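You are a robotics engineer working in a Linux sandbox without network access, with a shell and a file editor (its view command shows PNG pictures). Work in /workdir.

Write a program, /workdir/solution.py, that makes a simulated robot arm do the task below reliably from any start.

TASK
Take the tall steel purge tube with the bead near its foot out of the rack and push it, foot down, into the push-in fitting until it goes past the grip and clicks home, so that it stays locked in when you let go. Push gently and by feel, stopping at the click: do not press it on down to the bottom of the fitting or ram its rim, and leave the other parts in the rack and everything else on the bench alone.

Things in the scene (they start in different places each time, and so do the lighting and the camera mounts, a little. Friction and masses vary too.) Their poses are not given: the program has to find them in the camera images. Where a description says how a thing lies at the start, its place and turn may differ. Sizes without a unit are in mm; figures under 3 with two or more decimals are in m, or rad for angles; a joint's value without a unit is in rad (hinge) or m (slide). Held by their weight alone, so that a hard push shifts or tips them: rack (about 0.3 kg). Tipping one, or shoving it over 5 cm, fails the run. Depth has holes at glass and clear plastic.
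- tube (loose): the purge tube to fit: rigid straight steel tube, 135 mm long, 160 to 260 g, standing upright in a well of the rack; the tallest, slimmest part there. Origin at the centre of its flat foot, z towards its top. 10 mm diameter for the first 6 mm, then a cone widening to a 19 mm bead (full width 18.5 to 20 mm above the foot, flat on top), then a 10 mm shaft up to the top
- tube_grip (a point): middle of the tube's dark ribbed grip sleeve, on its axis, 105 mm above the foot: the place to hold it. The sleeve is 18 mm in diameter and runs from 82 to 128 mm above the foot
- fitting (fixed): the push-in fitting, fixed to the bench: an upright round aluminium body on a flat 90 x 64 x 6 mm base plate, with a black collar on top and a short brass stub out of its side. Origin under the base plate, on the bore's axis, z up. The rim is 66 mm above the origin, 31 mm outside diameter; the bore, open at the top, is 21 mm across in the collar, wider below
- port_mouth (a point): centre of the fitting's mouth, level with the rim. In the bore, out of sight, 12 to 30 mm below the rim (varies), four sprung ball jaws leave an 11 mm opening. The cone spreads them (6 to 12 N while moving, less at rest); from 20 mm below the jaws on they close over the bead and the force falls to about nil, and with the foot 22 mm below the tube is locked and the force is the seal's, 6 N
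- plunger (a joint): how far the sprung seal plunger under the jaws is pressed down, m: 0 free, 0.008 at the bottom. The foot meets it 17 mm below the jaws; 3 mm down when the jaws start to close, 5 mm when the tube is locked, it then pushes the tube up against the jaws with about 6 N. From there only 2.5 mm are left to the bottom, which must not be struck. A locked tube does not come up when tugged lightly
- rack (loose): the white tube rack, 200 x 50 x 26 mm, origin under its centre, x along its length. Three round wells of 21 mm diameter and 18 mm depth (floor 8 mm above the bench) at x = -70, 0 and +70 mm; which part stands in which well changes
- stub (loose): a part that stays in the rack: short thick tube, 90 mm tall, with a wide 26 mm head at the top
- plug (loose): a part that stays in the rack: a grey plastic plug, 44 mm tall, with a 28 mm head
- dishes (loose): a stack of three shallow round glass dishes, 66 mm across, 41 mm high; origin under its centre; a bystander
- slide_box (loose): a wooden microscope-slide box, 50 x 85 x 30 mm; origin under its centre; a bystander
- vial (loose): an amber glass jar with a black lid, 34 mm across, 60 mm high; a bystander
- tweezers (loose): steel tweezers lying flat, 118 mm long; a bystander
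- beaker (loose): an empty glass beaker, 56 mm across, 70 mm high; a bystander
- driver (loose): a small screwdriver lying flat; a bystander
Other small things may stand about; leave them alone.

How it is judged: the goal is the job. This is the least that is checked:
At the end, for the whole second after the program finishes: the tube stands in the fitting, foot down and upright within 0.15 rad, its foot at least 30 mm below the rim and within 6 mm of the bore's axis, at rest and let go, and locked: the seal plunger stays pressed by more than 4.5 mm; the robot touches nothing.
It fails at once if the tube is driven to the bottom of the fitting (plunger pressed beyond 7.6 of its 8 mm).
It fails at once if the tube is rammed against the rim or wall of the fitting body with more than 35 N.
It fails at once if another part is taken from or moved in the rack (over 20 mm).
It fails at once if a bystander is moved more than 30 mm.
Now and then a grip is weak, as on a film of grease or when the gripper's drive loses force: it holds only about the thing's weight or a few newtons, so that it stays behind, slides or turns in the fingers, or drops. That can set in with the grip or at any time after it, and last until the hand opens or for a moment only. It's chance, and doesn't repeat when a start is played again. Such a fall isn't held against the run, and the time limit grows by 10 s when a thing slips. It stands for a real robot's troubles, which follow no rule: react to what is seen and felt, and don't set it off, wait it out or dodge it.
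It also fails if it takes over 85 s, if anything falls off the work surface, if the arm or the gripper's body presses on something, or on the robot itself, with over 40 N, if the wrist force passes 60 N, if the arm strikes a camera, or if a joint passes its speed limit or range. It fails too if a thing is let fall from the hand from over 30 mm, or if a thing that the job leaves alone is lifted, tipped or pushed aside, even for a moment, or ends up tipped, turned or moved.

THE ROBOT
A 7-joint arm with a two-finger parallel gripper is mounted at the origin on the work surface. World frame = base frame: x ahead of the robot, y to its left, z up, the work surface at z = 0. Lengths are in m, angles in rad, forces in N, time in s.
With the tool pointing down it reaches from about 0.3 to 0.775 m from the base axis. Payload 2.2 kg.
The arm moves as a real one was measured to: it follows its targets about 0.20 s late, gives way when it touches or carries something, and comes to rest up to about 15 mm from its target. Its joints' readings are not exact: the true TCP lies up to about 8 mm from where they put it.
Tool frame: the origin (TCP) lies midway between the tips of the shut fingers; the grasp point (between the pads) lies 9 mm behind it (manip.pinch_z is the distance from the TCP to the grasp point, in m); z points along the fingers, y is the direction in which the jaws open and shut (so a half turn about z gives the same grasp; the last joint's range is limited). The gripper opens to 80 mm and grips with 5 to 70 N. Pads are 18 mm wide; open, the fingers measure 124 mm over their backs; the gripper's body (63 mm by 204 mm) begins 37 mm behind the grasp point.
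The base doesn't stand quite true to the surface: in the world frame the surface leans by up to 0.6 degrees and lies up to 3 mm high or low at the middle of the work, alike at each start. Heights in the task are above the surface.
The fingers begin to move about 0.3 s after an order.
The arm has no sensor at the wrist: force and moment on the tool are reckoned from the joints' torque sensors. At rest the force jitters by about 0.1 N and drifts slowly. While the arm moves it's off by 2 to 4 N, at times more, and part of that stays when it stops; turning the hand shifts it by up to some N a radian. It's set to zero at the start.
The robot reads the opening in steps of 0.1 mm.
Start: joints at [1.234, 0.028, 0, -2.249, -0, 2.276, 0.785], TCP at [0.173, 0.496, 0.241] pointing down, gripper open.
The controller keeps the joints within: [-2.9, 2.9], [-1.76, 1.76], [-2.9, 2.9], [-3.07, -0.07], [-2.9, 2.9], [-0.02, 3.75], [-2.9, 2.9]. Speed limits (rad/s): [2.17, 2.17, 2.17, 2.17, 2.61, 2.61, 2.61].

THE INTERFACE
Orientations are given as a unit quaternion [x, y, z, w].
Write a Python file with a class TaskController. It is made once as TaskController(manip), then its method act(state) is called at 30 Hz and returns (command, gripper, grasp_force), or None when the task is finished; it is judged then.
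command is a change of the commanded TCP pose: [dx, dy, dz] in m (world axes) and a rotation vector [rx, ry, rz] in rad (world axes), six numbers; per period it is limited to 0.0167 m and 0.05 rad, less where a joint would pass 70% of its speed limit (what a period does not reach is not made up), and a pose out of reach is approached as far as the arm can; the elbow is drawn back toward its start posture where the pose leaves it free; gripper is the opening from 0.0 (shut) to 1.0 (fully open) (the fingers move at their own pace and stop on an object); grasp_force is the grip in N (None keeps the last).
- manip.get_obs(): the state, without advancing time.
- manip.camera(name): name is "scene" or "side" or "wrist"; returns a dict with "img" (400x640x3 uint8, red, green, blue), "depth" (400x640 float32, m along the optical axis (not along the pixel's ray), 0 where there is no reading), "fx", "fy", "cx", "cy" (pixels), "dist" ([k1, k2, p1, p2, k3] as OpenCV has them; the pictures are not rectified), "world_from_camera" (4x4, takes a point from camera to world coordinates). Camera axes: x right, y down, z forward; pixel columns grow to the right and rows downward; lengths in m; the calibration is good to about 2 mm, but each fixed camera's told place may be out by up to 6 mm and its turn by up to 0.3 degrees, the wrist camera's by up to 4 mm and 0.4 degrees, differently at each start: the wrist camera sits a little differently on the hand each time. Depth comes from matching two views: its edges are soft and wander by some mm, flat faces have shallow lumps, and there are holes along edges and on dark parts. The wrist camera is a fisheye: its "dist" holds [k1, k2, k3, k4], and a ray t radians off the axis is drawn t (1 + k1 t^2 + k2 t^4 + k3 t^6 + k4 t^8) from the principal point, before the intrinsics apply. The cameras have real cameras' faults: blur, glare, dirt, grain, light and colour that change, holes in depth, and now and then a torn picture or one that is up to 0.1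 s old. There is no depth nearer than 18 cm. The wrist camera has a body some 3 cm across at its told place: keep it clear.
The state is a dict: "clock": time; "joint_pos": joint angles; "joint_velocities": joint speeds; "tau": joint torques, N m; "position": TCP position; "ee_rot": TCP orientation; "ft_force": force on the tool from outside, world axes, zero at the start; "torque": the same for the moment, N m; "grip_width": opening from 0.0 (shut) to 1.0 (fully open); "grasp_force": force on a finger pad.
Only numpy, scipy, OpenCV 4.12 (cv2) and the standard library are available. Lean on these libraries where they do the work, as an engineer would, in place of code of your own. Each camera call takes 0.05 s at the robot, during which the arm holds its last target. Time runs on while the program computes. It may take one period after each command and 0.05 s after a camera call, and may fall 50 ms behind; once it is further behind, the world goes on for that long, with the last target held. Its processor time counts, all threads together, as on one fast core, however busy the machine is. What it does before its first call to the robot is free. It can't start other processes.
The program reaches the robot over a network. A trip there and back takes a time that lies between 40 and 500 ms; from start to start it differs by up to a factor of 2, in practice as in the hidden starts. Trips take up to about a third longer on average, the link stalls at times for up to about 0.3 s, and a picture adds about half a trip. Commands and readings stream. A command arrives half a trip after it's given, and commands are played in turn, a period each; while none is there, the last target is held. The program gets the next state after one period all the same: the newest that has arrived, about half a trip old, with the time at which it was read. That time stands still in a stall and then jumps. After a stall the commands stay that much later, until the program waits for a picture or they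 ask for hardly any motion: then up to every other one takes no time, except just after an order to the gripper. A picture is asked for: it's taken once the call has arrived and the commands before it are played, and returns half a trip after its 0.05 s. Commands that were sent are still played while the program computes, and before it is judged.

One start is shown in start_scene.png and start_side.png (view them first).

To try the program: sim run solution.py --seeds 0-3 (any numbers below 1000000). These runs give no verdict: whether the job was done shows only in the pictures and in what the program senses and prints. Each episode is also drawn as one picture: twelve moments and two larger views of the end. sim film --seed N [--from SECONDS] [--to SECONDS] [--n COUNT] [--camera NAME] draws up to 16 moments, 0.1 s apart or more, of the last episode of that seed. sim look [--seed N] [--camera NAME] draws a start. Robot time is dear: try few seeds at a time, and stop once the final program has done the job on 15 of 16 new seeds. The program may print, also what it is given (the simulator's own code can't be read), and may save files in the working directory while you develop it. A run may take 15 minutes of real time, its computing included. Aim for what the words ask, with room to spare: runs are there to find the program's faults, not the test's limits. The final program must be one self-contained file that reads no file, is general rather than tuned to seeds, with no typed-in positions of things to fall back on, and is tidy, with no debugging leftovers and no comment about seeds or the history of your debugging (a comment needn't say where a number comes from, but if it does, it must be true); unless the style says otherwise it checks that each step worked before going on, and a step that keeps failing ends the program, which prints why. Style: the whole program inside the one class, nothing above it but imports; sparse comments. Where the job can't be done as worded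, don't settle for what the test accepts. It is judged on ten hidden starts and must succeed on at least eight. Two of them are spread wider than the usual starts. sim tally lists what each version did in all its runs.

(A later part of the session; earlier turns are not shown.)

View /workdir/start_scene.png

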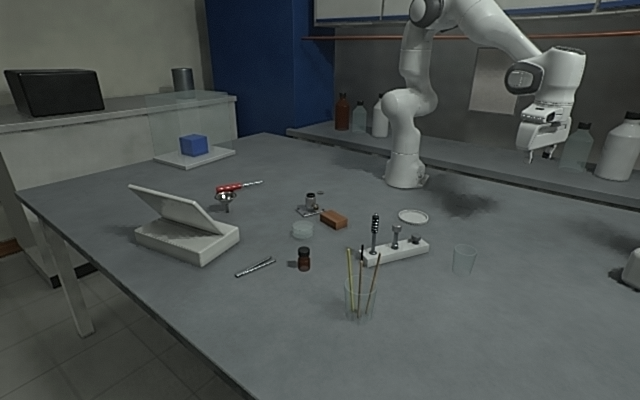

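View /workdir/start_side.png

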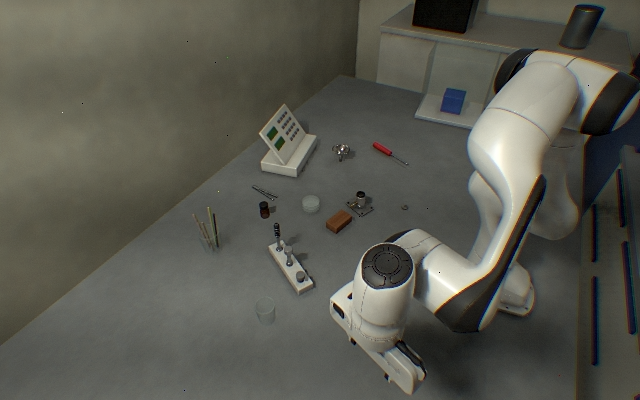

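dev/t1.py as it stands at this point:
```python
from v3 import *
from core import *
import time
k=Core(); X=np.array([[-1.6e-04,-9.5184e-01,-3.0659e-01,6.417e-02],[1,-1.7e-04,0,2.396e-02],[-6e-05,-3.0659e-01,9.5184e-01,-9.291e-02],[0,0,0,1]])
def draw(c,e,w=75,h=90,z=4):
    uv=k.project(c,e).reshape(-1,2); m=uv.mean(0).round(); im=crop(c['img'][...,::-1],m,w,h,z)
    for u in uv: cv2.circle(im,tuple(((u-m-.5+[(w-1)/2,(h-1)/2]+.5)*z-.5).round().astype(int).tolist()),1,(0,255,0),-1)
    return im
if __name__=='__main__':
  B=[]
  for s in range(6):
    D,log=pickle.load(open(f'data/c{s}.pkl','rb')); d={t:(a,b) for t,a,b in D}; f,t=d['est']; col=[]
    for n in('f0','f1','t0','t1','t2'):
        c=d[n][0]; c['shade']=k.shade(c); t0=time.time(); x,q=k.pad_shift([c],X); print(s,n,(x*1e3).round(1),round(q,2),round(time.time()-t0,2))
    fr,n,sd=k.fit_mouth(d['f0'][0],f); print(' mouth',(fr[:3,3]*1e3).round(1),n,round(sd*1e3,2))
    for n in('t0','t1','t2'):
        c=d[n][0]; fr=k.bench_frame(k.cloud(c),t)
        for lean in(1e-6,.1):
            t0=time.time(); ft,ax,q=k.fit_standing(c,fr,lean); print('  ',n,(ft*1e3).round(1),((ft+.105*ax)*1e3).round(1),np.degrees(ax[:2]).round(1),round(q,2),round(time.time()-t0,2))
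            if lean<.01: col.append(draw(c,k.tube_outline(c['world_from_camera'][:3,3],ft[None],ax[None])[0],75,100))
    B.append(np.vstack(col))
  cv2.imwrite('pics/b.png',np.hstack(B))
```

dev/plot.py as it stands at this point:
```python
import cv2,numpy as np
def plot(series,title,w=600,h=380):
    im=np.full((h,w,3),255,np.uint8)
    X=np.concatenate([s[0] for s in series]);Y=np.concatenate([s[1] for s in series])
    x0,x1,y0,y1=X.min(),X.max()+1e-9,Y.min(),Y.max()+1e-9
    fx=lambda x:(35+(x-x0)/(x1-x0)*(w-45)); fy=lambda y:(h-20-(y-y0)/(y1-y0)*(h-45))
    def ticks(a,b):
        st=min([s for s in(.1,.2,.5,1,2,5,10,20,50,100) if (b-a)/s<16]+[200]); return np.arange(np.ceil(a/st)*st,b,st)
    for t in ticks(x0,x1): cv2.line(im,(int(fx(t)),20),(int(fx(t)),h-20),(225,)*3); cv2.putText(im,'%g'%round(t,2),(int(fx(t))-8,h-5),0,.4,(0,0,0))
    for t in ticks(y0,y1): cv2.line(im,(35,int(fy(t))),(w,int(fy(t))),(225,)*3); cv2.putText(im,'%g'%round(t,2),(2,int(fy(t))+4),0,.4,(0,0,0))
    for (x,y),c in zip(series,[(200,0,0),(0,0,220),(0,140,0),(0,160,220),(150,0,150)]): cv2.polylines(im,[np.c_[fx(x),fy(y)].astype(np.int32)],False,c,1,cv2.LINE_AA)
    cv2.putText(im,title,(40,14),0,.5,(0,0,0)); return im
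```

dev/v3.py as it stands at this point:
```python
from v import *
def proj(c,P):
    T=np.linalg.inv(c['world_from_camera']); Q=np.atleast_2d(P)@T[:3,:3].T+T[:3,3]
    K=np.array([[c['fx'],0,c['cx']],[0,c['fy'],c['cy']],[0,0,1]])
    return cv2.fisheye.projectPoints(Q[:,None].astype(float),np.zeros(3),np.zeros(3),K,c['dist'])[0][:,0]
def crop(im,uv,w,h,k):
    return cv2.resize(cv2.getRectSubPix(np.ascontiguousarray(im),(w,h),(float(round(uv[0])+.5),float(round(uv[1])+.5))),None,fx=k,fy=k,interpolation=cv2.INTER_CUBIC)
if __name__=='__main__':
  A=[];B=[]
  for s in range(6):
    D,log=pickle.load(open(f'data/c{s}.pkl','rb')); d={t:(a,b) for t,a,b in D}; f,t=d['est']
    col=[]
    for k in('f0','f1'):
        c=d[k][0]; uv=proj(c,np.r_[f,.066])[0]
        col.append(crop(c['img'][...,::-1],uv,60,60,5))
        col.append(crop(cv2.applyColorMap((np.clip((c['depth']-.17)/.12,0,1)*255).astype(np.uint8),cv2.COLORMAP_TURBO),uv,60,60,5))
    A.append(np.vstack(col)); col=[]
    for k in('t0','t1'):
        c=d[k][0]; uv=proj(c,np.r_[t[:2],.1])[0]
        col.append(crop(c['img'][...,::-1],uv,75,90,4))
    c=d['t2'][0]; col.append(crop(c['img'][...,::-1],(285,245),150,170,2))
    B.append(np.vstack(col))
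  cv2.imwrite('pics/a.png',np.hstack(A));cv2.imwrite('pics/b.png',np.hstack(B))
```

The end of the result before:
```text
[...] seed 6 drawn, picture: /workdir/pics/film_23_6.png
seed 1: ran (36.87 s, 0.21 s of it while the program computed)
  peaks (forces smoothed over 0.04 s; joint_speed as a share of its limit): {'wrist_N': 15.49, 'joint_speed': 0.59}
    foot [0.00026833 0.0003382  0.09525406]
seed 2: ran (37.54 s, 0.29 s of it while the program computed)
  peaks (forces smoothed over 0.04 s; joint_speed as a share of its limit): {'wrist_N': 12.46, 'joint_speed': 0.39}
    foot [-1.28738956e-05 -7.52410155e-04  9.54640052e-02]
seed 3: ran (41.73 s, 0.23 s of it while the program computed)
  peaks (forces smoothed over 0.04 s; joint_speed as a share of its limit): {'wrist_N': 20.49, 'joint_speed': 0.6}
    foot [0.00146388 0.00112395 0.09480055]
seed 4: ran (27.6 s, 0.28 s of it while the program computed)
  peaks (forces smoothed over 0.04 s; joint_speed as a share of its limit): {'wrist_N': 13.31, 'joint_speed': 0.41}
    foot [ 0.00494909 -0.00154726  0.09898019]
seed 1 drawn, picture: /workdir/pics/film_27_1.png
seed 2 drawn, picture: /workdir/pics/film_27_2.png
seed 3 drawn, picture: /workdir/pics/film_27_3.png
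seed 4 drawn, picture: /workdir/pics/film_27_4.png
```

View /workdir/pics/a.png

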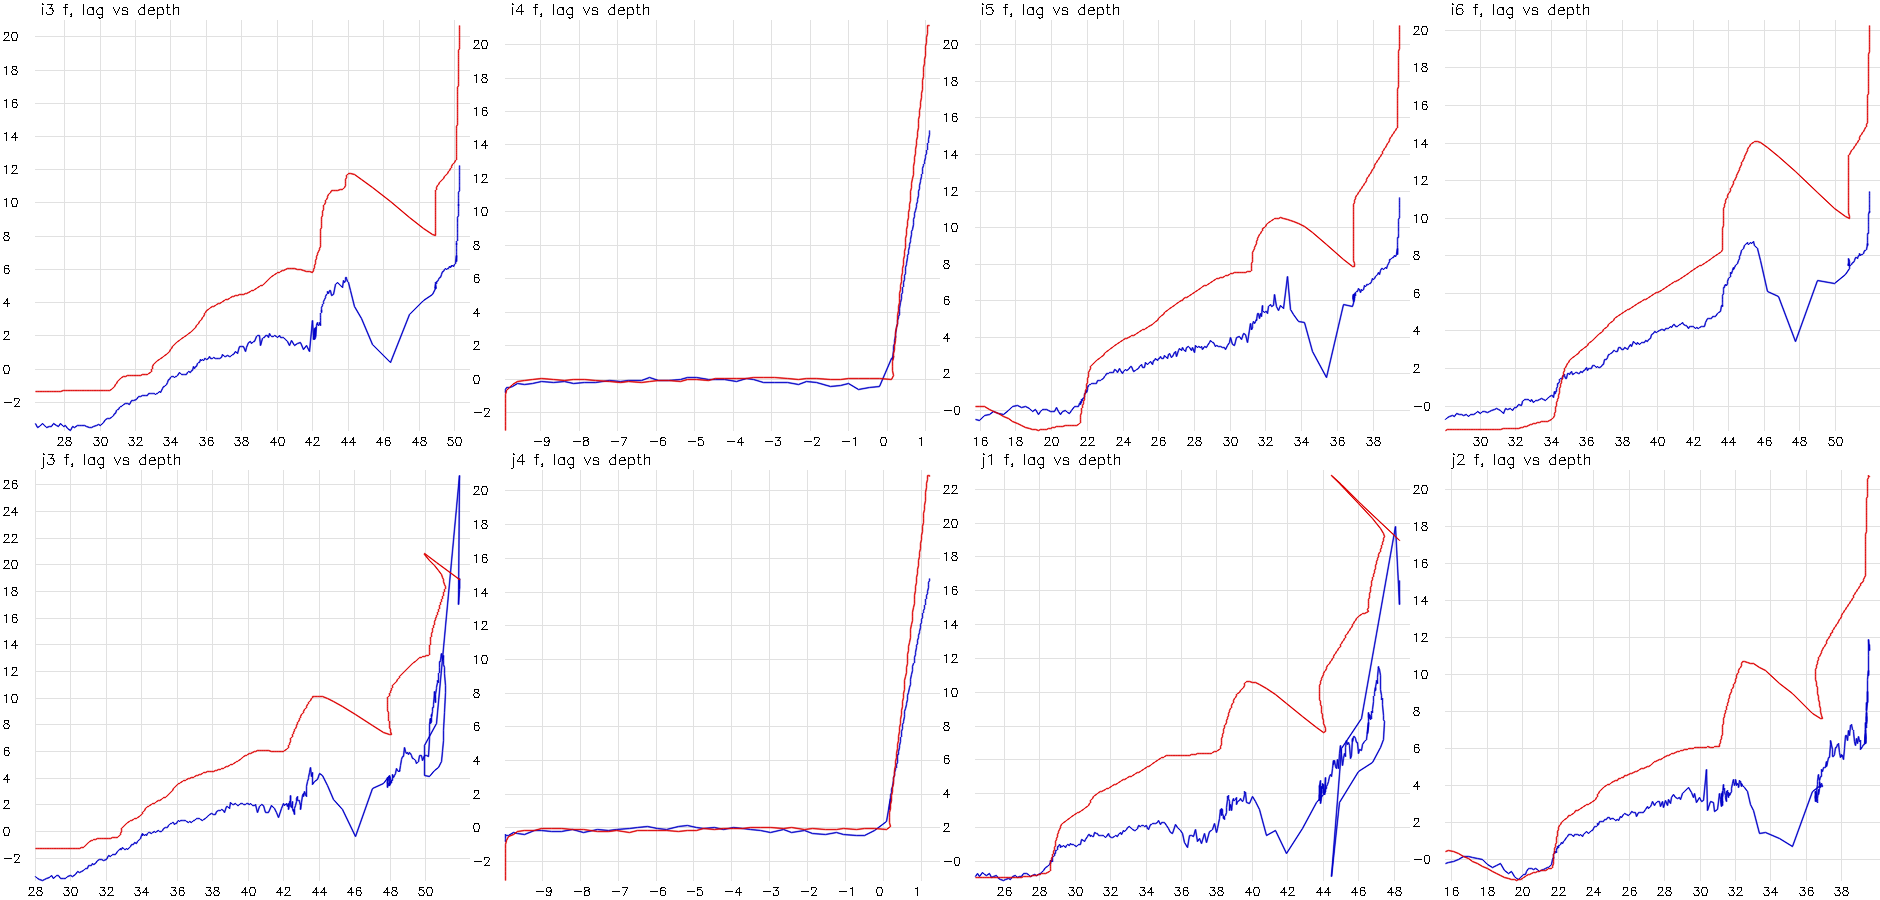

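```bash
cd /workdir; cat > dev/t2.py <<'E'
from t1 import *
from plot import plot
S=[];W=[]
for s in range(5):
    D,log=pickle.load(open(f'data/c{s}.pkl','rb')); d={t:(a,b) for t,a,b in D}; f,t=d['est']
    c=d['t2'][0]; c['shade']=k.shade(c); fr=k.bench_frame(k.cloud(c),t); ft,ax,q=k.fit_standing(c,fr)
    eye=c['world_from_camera'][:3,3]; side=np.cross(ax,eye-ft); side/=np.linalg.norm(side); front=np.cross(side,ax)
    h=np.arange(.07,.135,.0002); a=np.linspace(-.8,.8,9)
    P=ft+h[:,None,None]*ax+.0087*(np.cos(a)[:,None]*front+np.sin(a)[:,None]*side)
    S.append((h*1e3,cv2.remap(c['shade'],k.project(c,P).astype(np.float32),None,1).mean(1)))
    r=np.arange(-.013,.013,.0002); P=ft+np.linspace(.09,.115,12)[:,None]*ax+r[:,None,None]*side
    W.append((r*1e3,cv2.remap(c['shade'],k.project(c,P).astype(np.float32),None,1).mean(1)))
cv2.imwrite('pics/a.png',np.hstack([plot(S,'along',1100,500),plot(W,'across',700,500)]))
for s in range(8):
    D,log=pickle.load(open(f'data/s{s}.pkl','rb')); P=np.vstack([cloud(c,n)[0] for n,c,_ in D[:4]])
    for nm,m in(('sticks',np.hypot(P[:,0]-.8,P[:,1]-.3)<.08),('instr',(P[:,0]>.7)&(P[:,0]<1)&(P[:,1]<-.1)&(P[:,1]>-.5))):
        Q=P[m&(P[:,2]>.12)]; print(s,nm,len(Q),Q.min(0).round(3),Q.max(0).round(3))
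E
python3 dev/t2.py
```

View /workdir/pics/a.png

```text
0 sticks 241 [0.739 0.238 0.12 ] [0.844 0.329 0.17 ]
0 instr 3392 [ 0.83 -0.4   0.12] [ 0.955 -0.117  0.193]
1 sticks 234 [0.739 0.248 0.12 ] [0.846 0.327 0.163]
1 instr 3664 [ 0.839 -0.473  0.12 ] [ 0.989 -0.117  0.198]
2 sticks 261 [0.73 0.26 0.12] [0.86  0.333 0.165]
2 instr 3424 [ 0.828 -0.424  0.12 ] [ 0.974 -0.116  0.199]
3 sticks 210 [0.748 0.24  0.12 ] [0.851 0.329 0.16 ]
3 instr 3586 [ 0.84  -0.437  0.12 ] [ 0.956 -0.112  0.202]
4 sticks 249 [0.734 0.248 0.12 ] [0.835 0.327 0.166]
4 instr 3633 [ 0.838 -0.476  0.12 ] [ 0.95  -0.124  0.195]
5 sticks 268 [0.741 0.247 0.12 ] [0.847 0.334 0.167]
5 instr 3689 [ 0.826 -0.394  0.12 ] [ 0.973 -0.109  0.199]
6 sticks 251 [0.742 0.249 0.12 ] [0.847 0.333 0.164]
6 instr 3751 [ 0.838 -0.419  0.12 ] [ 0.975 -0.118  0.206]
7 sticks 302 [0.742 0.251 0.12 ] [0.852 0.332 0.163]
7 instr 3805 [ 0.822 -0.498  0.12 ] [ 0.995 -0.117  0.198]
```

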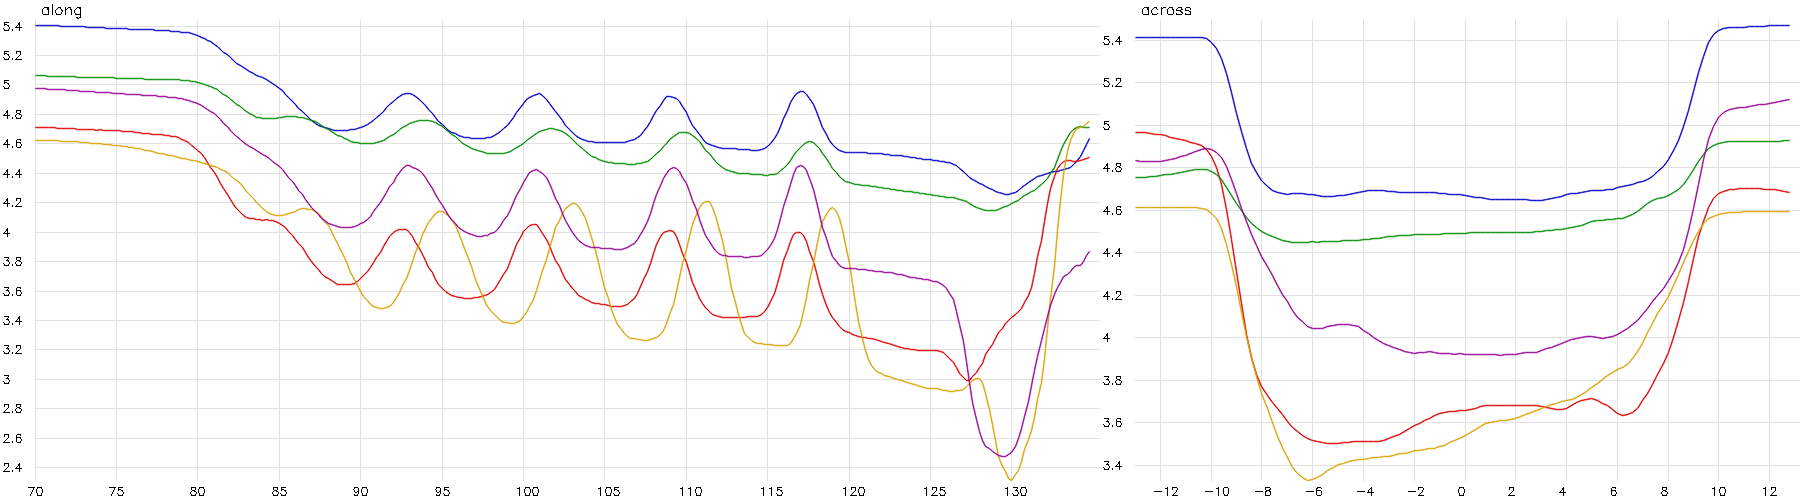

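```bash
cd /workdir; cat > solution.py <<'E'
import cv2
import numpy as np
from scipy import ndimage, optimize
from scipy.spatial.transform import Rotation


class TaskController:
    """Takes the purge tube from the rack and clicks it into the fitting.

    The job is a chain of steps, each a generator that yields one command a period and returns
    the next step. The arm is soft, so the push is felt as lag: how far the hand stays behind its
    command, about 1.6 mm a newton.
    """

    RATE = 30
    DELAY = 10  # periods from a command to the reading that shows it
    TRIES = 4

    RIM_Z, RIM_RADIUS = 0.066, 0.013
    WELL_Z, WELL_DEPTH = 0.026, 0.018
    GRIP_Z = 0.105
    RIBS = (0.093, 0.101, 0.109, 0.117)
    TRAVEL_Z, CARRY_Z = 0.195, 0.13
    GRIP_FORCE = 40

    SEAT_LAG, MAX_LAG, TUG_LAG, WEIGHT_LAG = 0.0075, 0.022, 0.014, 0.003
    TWIST_RANGE, TWIST_RATE, TWIST_PITCH = 0.45, 0.55, 0.004

    # Outlines of the open pads as the wrist camera sees them: tool x, y in mm at the grasp point's height.
    PAD_OUTLINES = (
        [(0.1, -57.4), (9.6, -45.5), (9.7, -35.7), (5.5, -34.8), (3.5, -36.2), (0.9, -34.5),
         (-3.7, -35.3), (-9.1, -38.5), (-11.6, -42.3), (-13.6, -42.7), (-20.3, -48.4), (-20.6, -58.3)],
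        [(9.7, 39.3), (9.9, 48.3), (-0.2, 52.7), (-0.6, 51.4), (-20.0, 51.6), (-19.8, 42.5),
         (-9.3, 41.1), (-7.9, 39.8), (1.8, 39.0), (2.7, 39.7)])

    def __init__(self, manip):
        self.manip = manip
        self.pinch = manip.pinch_z
        self.opening = 1.0
        self.state = None
        self.job = self.run()

    def act(self, state):
        self.state = state
        self.position = np.array(state["position"])
        self.rotation = Rotation.from_quat(state["ee_rot"])
        try:
            return next(self.job), self.opening, self.GRIP_FORCE
        except StopIteration:
            return None
        except RuntimeError as reason:
            print("Stopped:", reason)
            return None

    def note(self, text):
        print(f"{self.state['clock']:5.1f} s  {text}")

    # ---- The job

    def run(self):
        self.aim, self.aim_rotation = self.position, self.rotation
        self.aims = [(self.aim, self.aim_rotation)] * self.DELAY
        self.commands = [self.position] * self.DELAY
        self.calibrate()
        tubes, fittings = self.survey()
        yield from self.find_fitting(fittings)
        yield from self.find_tube(tubes)
        step, runs = self.take_from_rack, {}
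        while step:
            runs[step] = runs.get(step, 0) + 1
            if runs[step] > self.TRIES:
                raise RuntimeError(f"the step {step.__name__} keeps failing")
            step = yield from step()

    def find_fitting(self, candidates):
        for xy in candidates:
            self.fitting_heading = self.heading(xy, self.TWIST_RANGE + 0.1)
            for aside in (0, 0.02, -0.02):
                above = np.r_[xy, self.TRAVEL_Z] + self.fitting_heading.apply([0, aside, 0])
                yield from self.move(above, self.fitting_heading, 0.3)
                yield from self.wait(0.4)
                self.mouth = self.fit_mouth(self.look(), xy)
                if self.mouth is not None:
                    self.up = self.mouth[:3, 2]
                    return self.note(f"mouth at {self.mouth[:3, 3].round(4)}")
        raise RuntimeError("the fitting was not found")

    def find_tube(self, candidates):
        for xy in candidates:
            self.rack_heading = self.heading(xy, 0)
            yield from self.move(np.r_[xy, self.TRAVEL_Z], self.rack_heading, 0.3)
            yield from self.wait(0.4)
            for _ in range(2):
                shot = self.look()
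                self.well = self.bench_frame(self.cloud(shot), xy, self.WELL_Z)
                self.sighting = self.fit_in_well(shot, 0.025, 0.03)
                if self.sighting:
                    foot, axis = self.sighting
                    self.well[:3, 3] = foot + self.WELL_DEPTH * axis
                    return self.note(f"tube at {foot.round(4)}")
        raise RuntimeError("the tube was not found")

    def take_from_rack(self):
        held = yield from self.grasp(lambda shot: self.fit_in_well(shot, 0.005, 0.45), self.rack_heading)
        if held is None:
            return self.search_for_tube
        if held:
            # The foot stays in the well until the tube is seen to follow the hand.
            axis, start = self.tube()[1], self.aim
            yield from self.move(start + 0.02 * axis, speed=0.04)
            yield from self.wait(0.3)
            if self.slide() < 0.003:
                yield from self.move(self.aim + 0.03 * axis, speed=0.1)
                return self.carry
            yield from self.move(start, speed=0.04)
        self.note("the grip did not hold in the rack")
        yield from self.let_go()
        return self.take_from_rack

    def carry(self):
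        here = self.tube()[0]
        yield from self.move(*self.hand_for(np.r_[here[:2], self.CARRY_Z], self.aim_rotation), 0.2, self.lost)
        there = self.mouth[:3, 3] + (self.CARRY_Z - self.RIM_Z) * self.up
        yield from self.move(*self.hand_for(there, self.fitting_heading), 0.25, self.lost)
        return self.search_for_tube if self.lost() else self.enter

    def enter(self):
        yield from self.move(*self.hand_at_depth(-0.04), 0.06, self.lost)
        yield from self.wait(0.3)
        if self.slide() == np.inf:
            return self.search_for_tube
        yield from self.move(*self.hand_at_depth(-0.008), 0.03, self.lost, trim=True)
        yield from self.settle(0.0015, 1.2)
        lags = []
        while self.depth() < 0.012:
            if self.lost():
                return self.search_for_tube
            lags.append(self.lag())
            if len(lags) > 15 and lags[-1] - np.median(lags[15:]) > 0.005:
                self.note("the foot met the rim")
                return self.enter
            yield self.advance(0.01 / self.RATE)
        self.free_lag = np.median(lags[-15:])
        return self.seat

    def seat(self):
        while self.load() < self.SEAT_LAG and self.depth() < 0.05 and not self.lost():
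            yield self.advance((0.007 if self.load() < 0.005 else 0.004) / self.RATE)
        yield from self.wait(0.1)
        if self.slide() > 0.003:
            return self.grip_again
        if not 0.022 < self.depth() < 0.052:
            self.note(f"held up {1000 * self.depth():.1f} mm below the rim, where the jaws cannot be")
            return self.enter
        return self.click

    def click(self):
        # Twisting takes the jaws' friction off the push, so the arm is less wound up when they give way.
        twist = self.twisting()
        trace = []
        while True:
            trace.append((self.state["clock"], self.depth(), self.load()))
            clock, depth, load = np.array(trace[-self.RATE:]).T
            peak = load.argmax()
            if load[peak] - load[-1] > 0.0012 and depth[-1] - depth[peak] > 0.0028:
                break
            if load[-1] > self.MAX_LAG or depth[-1] - trace[0][1] > 0.014 or self.lost():
                self.note("no click")
                self.lock_depth = self.depth()
                return self.tug
            yield next(twist)
        for _ in range(self.DELAY):
            yield self.command()
            trace.append((self.state["clock"], self.depth(), self.load()))
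        clock, depth, _ = np.array(trace[-self.RATE:]).T
        speed = np.diff(depth) / np.maximum(np.diff(clock), 0.5 / self.RATE)
        # The snap is fastest just short of the lock.
        self.lock_depth = np.average((depth[1:] + depth[:-1]) / 2, weights=np.diff(depth) * speed ** 4 + 1e-20) + 0.0007
        self.note(f"click: lock at {1000 * self.lock_depth:.1f} mm, foot at {1000 * self.depth():.1f} mm")
        while self.depth() < self.lock_depth + 0.0002 and self.load() < 0.013:
            yield self.advance(0.002 / self.RATE)
        yield from self.wait(0.2)
        return self.tug

    def tug(self):
        came_up = lambda: self.depth() < self.lock_depth - 0.002
        while self.commands[-1] @ self.up < self.position @ self.up - self.free_lag + self.TUG_LAG and not came_up():
            yield self.advance(-0.015 / self.RATE)
        yield from self.wait(0.5)
        if not came_up() and not self.lost():
            self.lock_depth = self.depth()
            return self.leave
        self.note("the hand came up when tugging")
        return self.grip_again if self.slide() > 0.0015 else self.seat

    def leave(self):
        yield from self.let_go()
        for _ in range(3):
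            seen = self.fit_in_fitting(self.look())
            if seen:
                depth = (self.mouth[:3, 3] - seen[0]) @ self.up
                if depth > max(0.03, self.lock_depth - 0.004):
                    return self.note(f"done: the tube is locked, its foot {1000 * depth:.1f} mm below the rim")
        self.note("the tube does not stand where it locked")
        return self.take_in_fitting

    def grip_again(self):
        self.note("the tube slid in the fingers")
        while self.load() > -0.002:
            yield self.advance(-0.015 / self.RATE)
        yield from self.let_go()
        return self.take_in_fitting

    def take_in_fitting(self):
        held = yield from self.grasp(self.fit_in_fitting, self.fitting_heading)
        if held is None:
            return self.search_for_tube
        if not held:
            yield from self.let_go()
            return self.take_in_fitting
        self.free_lag = self.lag() - self.WEIGHT_LAG
        self.lock_depth = self.depth()
        yield from self.move(*self.hand_at_depth(self.lock_depth), 0.02)
        return self.tug

    def search_for_tube(self):
        yield self.command()
        raise RuntimeError("lost")

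    # ---- Handling

    def grasp(self, fit, heading):
        """Grips the standing tube's sleeve: True if held, False if missed, None if the tube is not there."""
        seen, self.sighting = self.sighting, None
        for height, speed in ((0.055, 0.1), (0.0, 0.045)):
            seen = seen or fit(self.look()) or fit(self.look())
            if not seen:
                return None
            foot, axis = seen
            rotation = self.tilted(heading, axis)
            grip = foot + (self.GRIP_Z - self.pinch) * axis
            yield from self.move(grip + height * axis, rotation, speed, trim=not height)
            yield from (self.wait(0.35) if height else self.settle(0.001, 2.0))
            seen = None
        self.foot, self.axis = self.rotation.inv().apply([foot - self.position, axis])
        self.foot[1] = 0
        self.opening = 0.0
        for _ in range(2 * self.RATE):
            yield self.command()
            if self.state["grasp_force"] > 0.8 * self.GRIP_FORCE:
                break
        yield from self.wait(0.1)
        return not self.lost() and self.state["grip_width"] * 0.08 < 0.021 and self.slide() < 0.005

    def let_go(self):
        self.opening = 1.0
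        for _ in range(2 * self.RATE):
            yield self.command()
            if self.state["grip_width"] > 0.7:
                break
        yield from self.move(self.aim + self.aim_rotation.apply([0, 0, -0.07]), speed=0.08)
        yield from self.wait(0.4)

    def lost(self):
        return self.state["grip_width"] * 0.08 < 0.013

    def slide(self):
        """Measures the tube in the hand anew: how far it has slid since the last time, inf if it is gone."""
        seen = not self.lost() and (self.fit_in_hand(self.look()) or self.fit_in_hand(self.look()))
        if not seen:
            return np.inf
        before = np.linalg.norm(self.foot - [0, 0, -self.pinch])
        self.foot, self.axis = seen
        return abs(np.linalg.norm(self.foot - [0, 0, -self.pinch]) - before)

    def tube(self):
        return self.position + self.rotation.apply(self.foot), self.rotation.apply(self.axis)

    def depth(self):
        return (self.mouth[:3, 3] - self.tube()[0]) @ self.up

    def lag(self):
        return (self.position - self.commands[0]) @ self.up

    def load(self):
        return self.lag() - self.free_lag

    def hand_for(self, foot, heading):
        """The hand's pose that has the held tube upright with its foot at the given place."""
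        rotation = Rotation.align_vectors([self.up], [heading.apply(self.axis)])[0] * heading
        return foot - rotation.apply(self.foot), rotation

    def hand_at_depth(self, depth):
        return self.hand_for(self.mouth[:3, 3] - depth * self.up, self.fitting_heading)

    @staticmethod
    def tilted(heading, axis):
        return Rotation.align_vectors([axis], [heading.apply([0, 0, -1])])[0] * heading

    def heading(self, xy, swing):
        """The downward hand orientation at xy that keeps the hand clear of tall things when it swings."""
        tall = self.tall_points[:, :2] - xy
        tall = tall[np.hypot(*tall.T) > 0.04]

        def clearance(yaw):
            x, y = np.array([[np.cos(yaw), np.sin(yaw)], [np.sin(yaw), -np.cos(yaw)]]) @ tall.T
            body = np.hypot(np.maximum(np.abs(x) - 0.032, 0), np.maximum(np.abs(y) - 0.102, 0))
            return min(body.min(initial=1), np.hypot(x - 0.064, y - 0.024).min(initial=1))

        turns = np.linspace(-1.4, 1.4, 15)
        yaws = np.arctan2(xy[1], xy[0]) / 2 + turns
        room = [min(0.035, *(clearance(yaw + s) for s in (-swing, 0, swing))) for yaw in yaws]
        return Rotation.from_euler("xz", [np.pi, yaws[np.argmax(room - 0.003 * np.abs(turns))]])

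    # ---- Motion

    def command(self, aim=None, rotation=None, trim=None):
        """One period's command. Trimming works off what friction leaves between aim and hand."""
        aim = self.aim if aim is None else aim
        rotation = rotation or self.aim_rotation
        shift, turn = aim - self.aim, (rotation * self.aim_rotation.inv()).as_rotvec()
        if trim is not None:
            shift += trim @ (self.aims[0][0] - self.position) / self.RATE
            turn += trim.max() * (self.aims[0][1] * self.rotation.inv()).as_rotvec() / self.RATE
        self.aim, self.aim_rotation = aim, rotation
        self.aims = self.aims[1:] + [(aim, rotation)]
        self.commands = self.commands[1:] + [self.commands[-1] + shift]
        return np.r_[shift, turn]

    def wait(self, seconds):
        for _ in range(round(seconds * self.RATE)):
            yield self.command()

    def move(self, goal, rotation=None, speed=0.1, stop=lambda: False, trim=False):
        start, first = self.aim, self.aim_rotation
        turn = ((rotation or first) * first.inv()).as_rotvec()
        seconds = max(0.4, np.linalg.norm(goal - start) / speed, np.linalg.norm(turn) / 0.7)
        for share in np.sin(np.linspace(0, np.pi / 2, int(seconds * self.RATE) + 1)[1:]) ** 2:
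            if stop():
                return
            yield self.command(start + share * (goal - start), Rotation.from_rotvec(share * turn) * first,
                               np.diag([1.8, 1.8, 1.0]) if trim else None)

    def settle(self, tolerance, seconds):
        for period in range(round(seconds * self.RATE)):
            if period >= self.DELAY and np.abs(self.aim - self.position).max() < tolerance:
                return
            yield self.command(trim=1.8 * np.eye(3))

    def advance(self, distance, twist=0.0):
        """One period's screw motion down the bore's axis."""
        turn = Rotation.from_rotvec(twist * self.up)
        aim = self.mouth[:3, 3] + turn.apply(self.aim - self.mouth[:3, 3]) - distance * self.up
        sideways = np.eye(3) - np.outer(self.up, self.up)
        return self.command(aim, turn * self.aim_rotation, 1.5 * sideways if self.depth() < 0.014 else None)

    def twisting(self):
        """Screws the tube in, turning to and fro."""
        angle = (self.aim_rotation * self.hand_at_depth(0)[1].inv()).as_rotvec() @ self.up
        rate, way = 0.0, 1
        while True:
            if angle * way > self.TWIST_RANGE:
                way = -way
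            rate += np.clip(way * self.TWIST_RATE - rate, -0.1, 0.1)
            angle += rate / self.RATE
            yield self.advance(self.TWIST_PITCH * abs(rate) / self.RATE, rate / self.RATE)

    # ---- Cameras

    def calibrate(self):
        """Finds where the wrist camera really sits on the hand from how it sees the open pads."""
        edge, outside = [], []
        for outline in self.PAD_OUTLINES:
            corners = np.array(outline) / 1000
            for a, b in zip(corners, np.roll(corners, -1, 0)):
                length = np.linalg.norm(b - a)
                count = int(np.ceil(length / 0.002))
                edge.append(a + np.outer((np.arange(count) + 0.5) / count, b - a))
                outside.append(edge[-1] + 0.001 * np.array([b[1] - a[1], a[0] - b[0]]) / length)
        edge, outside = (np.insert(np.vstack(p), 2, -self.pinch, 1) for p in (edge, outside))
        self.mount_fix = np.eye(4)
        for _ in range(self.TRIES):
            shot = self.look()
            self.mount = np.linalg.inv(self.frame(self.rotation, self.position)) @ shot["world_from_camera"]
            shot["world_from_camera"] = self.mount
            shift, quality = self.search(
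                lambda d: self.contrast(shot, edge - d[:, None], outside - d[:, None]).mean(1), [(-0.007, 0.007)] * 3)
            if quality > 0.35:
                self.mount_fix[:3, 3] = shift @ self.mount[:3, :3]
                self.mount = self.mount @ self.mount_fix
                return
        raise RuntimeError("the wrist camera does not show the pads")

    def look(self):
        shot = dict(self.manip.camera("wrist"))
        shot["world_from_camera"] = shot["world_from_camera"] @ self.mount_fix
        shot["shade"] = cv2.GaussianBlur(np.log(shot["img"].astype(np.float32).mean(2) + 4), (0, 0), 0.7)
        return shot

    def survey(self):
        """Likely places of the tube and of the fitting, best first, from the fixed cameras' depth."""
        clouds = []
        for name in ("scene", "side"):
            points = self.cloud(self.manip.camera(name))
            reach = np.hypot(*points[:, :2].T)
            points = points[(reach > 0.25) & (reach < 0.9) & (points[:, 0] > 0) & (points[:, 2] < 0.21)]
            plane = self.bench_plane(points)
            points[:, 2] -= points[:, :2] @ plane[:2] + plane[2]
            clouds.append(points)
        points = np.vstack(clouds)
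        self.tall_points = points[points[:, 2] > 0.125]
        cell = 0.004
        edges = np.arange(0, 0.91, cell), np.arange(-0.9, 0.91, cell)
        radius = np.hypot(*np.mgrid[-15:16, -15:16]) * cell

        def cover(low, high, inner, outer):
            layer = points[(points[:, 2] > low) & (points[:, 2] < high)]
            filled = np.histogram2d(*layer[:, :2].T, edges)[0] > 0
            return cv2.filter2D(filled.astype(np.float32), -1, ((radius >= inner) & (radius < outer)).astype(np.float32))

        def peaks(score, least):
            labels, count = ndimage.label(score > least)
            cells = np.reshape(ndimage.center_of_mass(score - least, labels, range(1, count + 1)), (-1, 2))
            return [xy for xy in (cells + 0.5) * cell + [edges[0][0], edges[1][0]] if np.hypot(*xy) < 0.8]

        def heights(xy, inner, outer):
            distance = np.linalg.norm(points[:, :2] - xy, axis=1)
            return points[(distance > inner) & (distance < outer), 2]

        def on_rack(xy):
            return np.sum(np.abs(heights(xy, 0.012, 0.035) - 0.024) < 0.008)

        def on_plate(xy):
            around = heights(xy, 0.022, 0.032)
            return np.sum(np.abs(around - 0.007) < 0.003) / (np.sum(around < 0.01) + 10)

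        tubes = peaks(cover(0.107, 0.15, 0, 0.014) - cover(0.107, 0.21, 0.025, 0.05) / 2, 4)
        fittings = peaks(cover(0.042, 0.075, 0, 0.019) - cover(0.042, 0.075, 0.026, 0.04) / 2
                         - 2 * cover(0.082, 0.21, 0, 0.03), 18)
        return sorted(tubes, key=on_rack, reverse=True)[:2], sorted(fittings, key=on_plate, reverse=True)[:3]

    def fit_mouth(self, shot, xy):
        """The frame of the fitting's mouth, z out of the bore, if the depth shows its ring near xy."""
        points = self.cloud(shot)
        frame = self.bench_frame(points, xy, self.RIM_Z)
        local = self.placed(np.linalg.inv(frame), points)
        top, centre = local[np.abs(local[:, 2]) < 0.003, :2], np.zeros(2)
        for within in (0.04, 0.02):
            top = top[np.linalg.norm(top - centre, axis=1) < within]
            if len(top) < 60:
                return None
            fit = optimize.least_squares(lambda c: np.linalg.norm(top - c, axis=1) - self.RIM_RADIUS,
                                         np.median(top, 0), loss="soft_l1", f_scale=0.003)
            centre = fit.x
        sectors = np.histogram(np.arctan2(*(top - centre).T), 12, (-np.pi, np.pi))[0]
        if fit.fun.std() > 0.002 or np.sum(sectors > 2) < 9:
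            return None
        frame[:3, 3] = self.placed(frame, np.r_[centre, 0])
        return frame

    def fit_in_well(self, shot, off, lean):
        def pose(x):
            axis = self.leaning(self.well, x[:, 2:])
            return self.placed(self.well, np.insert(x[:, :2], 2, 0, 1)) - self.WELL_DEPTH * axis, axis
        return self.fit_tube(shot, pose, [(-off, off)] * 2 + [(-lean, lean)] * 2)

    def fit_in_fitting(self, shot):
        def pose(x):
            return (self.placed(self.mouth, x[:, :3] - [0, 0, 0.035]), self.leaning(self.mouth, x[:, 3:]))
        return self.fit_tube(shot, pose, [(-0.002, 0.002)] * 2 + [(-0.02, 0.022)] + [(-0.25, 0.25)] * 2, bead=False)

    def fit_in_hand(self, shot):
        """Foot and axis in the tool frame. The tube can slide along its axis and swing between the pads."""
        across = (self.foot + self.axis * (self.foot[2] + self.pinch) / -self.axis[2])[0]

        def pose(x):
            axis = np.c_[np.sin(x[:, 0]), x[:, 1], -np.cos(x[:, 0])]
            return np.c_[across + x[:, 2], x[:, 3], np.full(len(x), -self.pinch)] - x[:, 4:] * axis, axis
        swing = np.arctan2(self.axis[0], -self.axis[2])
        return self.fit_tube(dict(shot, world_from_camera=self.mount), pose, [
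            (swing - 0.3, swing + 0.3), (-0.015, 0.015), (-0.0005, 0.0005), (-0.0012, 0.0012), (0.09, 0.135)])

    def fit_tube(self, shot, pose, bounds, bead=True):
        """The tube's foot and axis that best match the picture's edges, None if nothing matches well."""
        eye = shot["world_from_camera"][:3, 3]
        sleeve, end, rib, shaft, ring = (np.linspace(*span) for span in (
            (0.084, 0.126, 12), (-1.2, 1.2, 8), (-0.8, 0.8, 4), (0.03, 0.066, 7), (-2.2, 2.2, 14)))
        # Height, radius and angle from the eye's side of each edge point; outward and upward part of its light side.
        dark_edges = [(h, 0.009, a, 1, 0) for h in sleeve for a in (-1.45, 1.45)]
        dark_edges += [(0.082, 0.009, a, 1, -1) for a in end] + [(0.128, 0.009, np.pi + a, 1, 1) for a in end]
        dark_edges += [(h - 0.0018 * s, 0.0087, a, 0, s) for h in self.RIBS for a in rib for s in (-1, 1)]
        steel_edges = [(h, 0.005, a, 1, 0) for h in shaft for a in (-1.5, 1.5)] + [(0.019, 0.0097, a, 1, 0) for a in ring]
        height, radius, angle, outward, upward = np.array(dark_edges + bead * steel_edges).T[..., None]

        def score(x):
            foot, axis = (v[:, None] for v in pose(x))
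            side = np.cross(axis, eye - foot)
            side /= np.linalg.norm(side, axis=-1, keepdims=True)
            out = np.cos(angle) * np.cross(side, axis) + np.sin(angle) * side
            edge = foot + height * axis + radius * out
            contrast = self.contrast(shot, edge, edge + 0.001 * (outward * out + upward * axis))
            contrast[:, len(dark_edges):] = np.abs(contrast[:, len(dark_edges):])
            return contrast.mean(1)

        best, self.quality = self.search(score, bounds)
        return tuple(v[0] for v in pose(best[None])) if self.quality > 0.22 else None

    def contrast(self, shot, edge, outside):
        """How much lighter the picture is just outside each edge point than just inside, -1 to 1."""
        at = self.project(shot, edge)
        step = self.project(shot, outside) - at
        step *= 1.1 / (np.linalg.norm(step, axis=-1, keepdims=True) + 1e-9)
        light, dark = (cv2.remap(shot["shade"], pixels.astype(np.float32), None, cv2.INTER_LINEAR,
                                 borderMode=cv2.BORDER_REPLICATE) for pixels in (at + step, at - step))
        return (light - dark) / (np.abs(light - dark) + 0.25)

    @staticmethod
    def search(score, bounds):
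        best = optimize.differential_evolution(
            lambda x: -score(x.T), bounds, strategy="rand1bin", popsize=30, maxiter=70, tol=0.005, mutation=(0.3, 0.7),
            recombination=0.9, vectorized=True, updating="deferred", polish=False, seed=0)
        return best.x, -best.fun

    # ---- Geometry

    @staticmethod
    def frame(rotation, origin):
        return np.block([[rotation.as_matrix(), np.reshape(origin, (3, 1))], [np.array([0, 0, 0, 1])]])

    @staticmethod
    def placed(frame, points):
        return points @ frame[:3, :3].T + frame[:3, 3]

    @staticmethod
    def leaning(frame, slopes):
        axis = np.insert(slopes, 2, 1, 1) @ frame[:3, :3].T
        return axis / np.linalg.norm(axis, axis=1, keepdims=True)

    @staticmethod
    def intrinsics(shot):
        return np.array([[shot["fx"], 0, shot["cx"]], [0, shot["fy"], shot["cy"]], [0, 0, 1]])

    def cloud(self, shot):
        v, u = np.nonzero(shot["depth"] > 0)
        undistort = cv2.fisheye.undistortPoints if len(shot["dist"]) == 4 else cv2.undistortPoints
        rays = undistort(np.c_[u, v].astype(float)[:, None], self.intrinsics(shot), np.array(shot["dist"]))[:, 0]
        return self.placed(shot["world_from_camera"], np.insert(rays, 2, 1, 1) * shot["depth"][v, u, None])

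    def project(self, shot, points):
        local = self.placed(np.linalg.inv(shot["world_from_camera"]), points.reshape(-1, 3))
        flat = local[:, :2] / np.maximum(local[:, 2:], 1e-3)
        pixels = cv2.fisheye.distortPoints(flat[:, None], self.intrinsics(shot), np.array(shot["dist"]))
        return pixels.reshape(*points.shape[:-1], 2)

    @staticmethod
    def bench_plane(points):
        """Slopes in x and y, and height at the origin, of the bench among the points."""
        points = points[np.abs(points[:, 2]) < 0.03][::5]
        rows = np.insert(points[:, :2], 2, 1, 1)
        keep = np.ones(len(points), bool)
        for tolerance in (0.012, 0.006, 0.004, 0.003, 0.003):
            plane = np.linalg.lstsq(rows[keep], points[keep, 2], rcond=None)[0]
            keep = np.abs(rows @ plane - points[:, 2]) < tolerance
        return plane

    def bench_frame(self, points, xy, height):
        """A frame square to the bench, at a height above it near xy."""
        plane = self.bench_plane(points[np.linalg.norm(points[:, :2] - xy, axis=1) < 0.18])
        square = Rotation.align_vectors([[-plane[0], -plane[1], 1]], [[0, 0, 1]])[0]
        return self.frame(square, [*xy, plane @ [*xy, 1] + height])
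E
cat > dev/t3.py <<'E'
import sys; sys.path.insert(0,'/workdir')
from v3 import *
from solution import TaskController as TC
from scipy.spatial.transform import Rotation as R
import time,types
class M:
    pinch_z=.0088
    def camera(s,n): return s.d[n]
for s in range(8):
    D,log=pickle.load(open(f'data/s{s}.pkl','rb')); m=M(); m.d={n:c for n,c,_ in D[:2]}; k=TC(m); t=time.time(); a,b=k.survey(); print(s,np.round(a,3).tolist(),np.round(b,3).tolist(),round(time.time()-t,2),k.heading(a[0],0).as_euler('xyz')[2].round(2),k.heading(b[0],.55).as_euler('xyz')[2].round(2))
for s in 'i0 i1 i2 i3 i4 i5 i6 j1'.split():
    D,log=pickle.load(open(f'data/{s}.pkl','rb')); d={t:(a,b) for t,a,b in D}; F,foot=d['est']; k=TC(M())
    c=d['up'][0]; k.mount=np.linalg.inv(c['tool'])@c['world_from_camera']; k.mouth=F
    c=d['t1'][0]; t=c['tool'][:2,3]; k.well=k.bench_frame(k.cloud(c),t,.026); ft,ax=k.fit_in_well(c,.025,.03); q=k.quality; k.well[:3,3]=ft+.018*ax
    f2,a2=k.fit_in_well(c,.005,.45); print(s,'well',round(q,2),round(k.quality,2),((f2+.105*a2-ft-.105*ax)*1e3).round(1),np.degrees(a2-k.well[:3,2]).round(1))
    T=np.linalg.inv(d['closed'][0]['tool']); k.foot=k.placed(T,ft); k.axis=T[:3,:3]@ax; print('   exp',(k.foot*1e3).round(1))
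    for n in('closed','up','h0','h1','in'):
        t=time.time(); r=k.fit_in_hand(d[n][0]); print('  ',n,r and ((r[0]*1e3).round(1),np.degrees(r[1][:2]).round(1)),round(k.quality,2),round(time.time()-t,2))
    k.fit_in_hand(d['t'][0]); print('   empty',round(k.quality,2),end=' '); k.fit_in_hand(d['f'][0]); print(round(k.quality,2),end=' '); k.fit_in_fitting(d['f'][0]); print(round(k.quality,2))
E
python3 dev/t3.py
```

```text
0 [[0.582, 0.116]] [[0.493, -0.163], [0.634, 0.076], [0.774, -0.159]] 0.35 0.1 -0.16
1 [[0.578, -0.135]] [[0.615, 0.151], [0.644, -0.119], [0.779, -0.163]] 0.32 -0.11 0.12
2 [[0.577, 0.175]] [[0.644, -0.191], [0.644, 0.175], [0.778, -0.153]] 0.31 0.15 -0.14
3 [[0.437, -0.29]] [[0.466, 0.266], [0.505, -0.285], [0.78, -0.161]] 0.3 -0.29 0.26
4 [[0.594, 0.216]] [[0.657, -0.194], [0.475, 0.289], [0.773, -0.163]] 0.29 0.17 -0.14
5 [[0.547, -0.096]] [[0.663, 0.232], [0.475, -0.094], [0.775, -0.159]] 0.31 0.71 0.37
6 [[0.53, 0.069]] [[0.673, -0.064], [0.599, 0.059], [0.783, -0.157]] 0.26 0.06 -0.05
7 [[0.555, -0.169]] [[0.52, 0.185], [0.498, -0.135], [0.776, -0.155]] 0.3 -0.15 0.17
i0 well 0.39 0.39 [0.1 0.  0. ] [ 1.2 -0.1  0. ]
   exp [-0.3 -0.5 96.3]
   closed (array([ 2.2,  0.3, 96.2]), array([-0.3, -0.2])) 0.32 0.37
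   up (array([ 1.5, -0.4, 96.3]), array([0. , 0.2])) 0.36 0.35
   h0 (array([ 1.7, -0.6, 96.2]), array([-0.1,  0.3])) 0.4 0.36
   h1 (array([ 1.2, -1.1, 96. ]), array([0.2, 0.6])) 0.36 0.43
   in (array([-6.9, -1. , 95.6]), array([4.7, 0.4])) 0.34 0.45
   empty 0.13 0.1 0.37
i1 well 0.45 0.45 [ 0. -0. -0.] [ 0.5  0.7 -0. ]
   exp [-1.2  1.4 95.2]
   closed (array([ 1.6,  0.2, 94.6]), array([-1.2,  0.1])) 0.43 0.42
   up (array([ 0.1, -0.3, 94.7]), array([-0.4,  0.3])) 0.41 0.38
   h0 (array([ 0.5, -0.4, 94.6]), array([-0.6,  0.5])) 0.46 0.38
   h1 (array([-0.2, -1. , 94.4]), array([-0.2,  0.9])) 0.44 0.41
   in (array([-4.3, -0.6, 94.1]), array([2.1, 0.6])) 0.33 0.43
   empty 0.12 0.13 0.35
i2 well 0.33 0.33 [ 0.1 -0.   0. ] [-1.1  0.5 -0. ]
   exp [ 1.7  0.2 95.4]
   closed (array([-1.1, -1. , 93.6]), array([0.5, 0.7])) 0.25 0.45
   up (array([ 0. , -0.9, 94.2]), array([-0.2,  0.8])) 0.38 0.51
   h0 (array([-0.5, -0.8, 94.5]), array([0.1, 0.8])) 0.35 0.5
   h1 (array([-0.7, -0.9, 94.6]), array([0.2, 0.8])) 0.32 0.48
   in (array([-2.1, -0.9, 94. ]), array([0.9, 0.8])) 0.27 0.6
   empty 0.14 0.09 0.28
i3 well 0.48 0.48 [ 0.1  0.2 -0. ] [ 1.1 -1.   0. ]
   exp [-1.5 -0.5 94.8]
   closed (array([ 3.1, -0.2, 95.3]), array([-1.5,  0.3])) 0.43 0.53
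   up (array([ 1.8,  0.6, 95.4]), array([-0.7, -0. ])) 0.43 0.49
   h0 (array([ 1.6,  0.3, 95.3]), array([-0.6,  0.2])) 0.45 0.54
   h1 (array([ 1.8,  0.7, 95.4]), array([-0.7, -0. ])) 0.45 0.47
   in (array([-2.6,  0.4, 95.3]), array([1.7, 0.1])) 0.39 0.52
   empty 0.09 0.12 0.37
i4 well 0.46 0.46 [ 0.   0.1 -0. ] [-0.5  0.2 -0. ]
   exp [ 6.  -1.1 99. ]
   closed (array([ 6. ,  0.1, 98.3]), array([-0.7, -0.1])) 0.39 0.47
   up (array([ 4.1, -0.1, 97.7]), array([ 0.6, -0.1])) 0.45 0.36
   h0 (array([ 4.1, -1.2, 98.2]), array([0.3, 0.8])) 0.47 0.49
   h1 (array([ 5.4, -0.5, 98.1]), array([-0.4,  0.4])) 0.47 0.5
   in (array([ 2.6, -0.2, 98.3]), array([1.1, 0.3])) 0.46 0.39
   empty 0.2 0.12 0.38
i5 well 0.49 0.49 [ 0.  -0.1 -0. ] [-0.8  0.1 -0. ]
   exp [ 0.5  0.1 95.8]
   closed (array([ 1.2, -0.4, 94.9]), array([-1.1,  0.7])) 0.39 0.52
   up (array([ 0.4, -0.5, 94.9]), array([-0.6,  0.7])) 0.4 0.66
   h0 (array([-0.1, -0.3, 95. ]), array([-0.3,  0.8])) 0.41 0.43
   h1 (array([ 1.1, -0.7, 94.7]), array([-1. ,  0.8])) 0.38 0.47
   in (array([-1.7, -0.4, 94.6]), array([0.6, 0.9])) 0.36 0.5
   empty 0.15 0.15 0.38
i6 well 0.42 0.42 [0. 0. 0.] [-0.4  0.1 -0. ]
   exp [ 0.2 -0.1 96. ]
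   closed (array([ 1. ,  0.4, 94.5]), array([-1. ,  0.2])) 0.38 0.44
   up (array([-1.1, -0.7, 94.7]), array([0.1, 0.7])) 0.37 0.54
   h0 (array([-0.9, -0.3, 94.7]), array([0. , 0.8])) 0.35 0.61
   h1 (array([-1.7,  0.9, 93.8]), array([ 1. , -0.6])) 0.34 0.48
   in (array([ -9.7,  -1.8, 110.8]), array([4.3, 0.9])) 0.3 0.74
   empty 0.16 0.11 0.28
j1 well 0.44 0.44 [-0. -0. -0.] [ 1.5 -0.9  0. ]
   exp [-3.1 -1.6 95.2]
   closed (array([ 1.3, -0.2, 94.9]), array([-1.1,  0.2])) 0.43 0.4
   up (array([-0.1, -0.5, 94.9]), array([-0.3,  0.5])) 0.42 0.38
   h0 (array([ 0.7, -0.4, 94.7]), array([-0.7,  0.5])) 0.45 0.36
   h1 (array([-0.2, -1. , 94.8]), array([-0.2,  0.8])) 0.43 0.44
   in (array([-3.6,  0.8, 93.9]), array([ 2.2, -0.8])) 0.36 0.53
   empty 0.13 0.13 0.35
```

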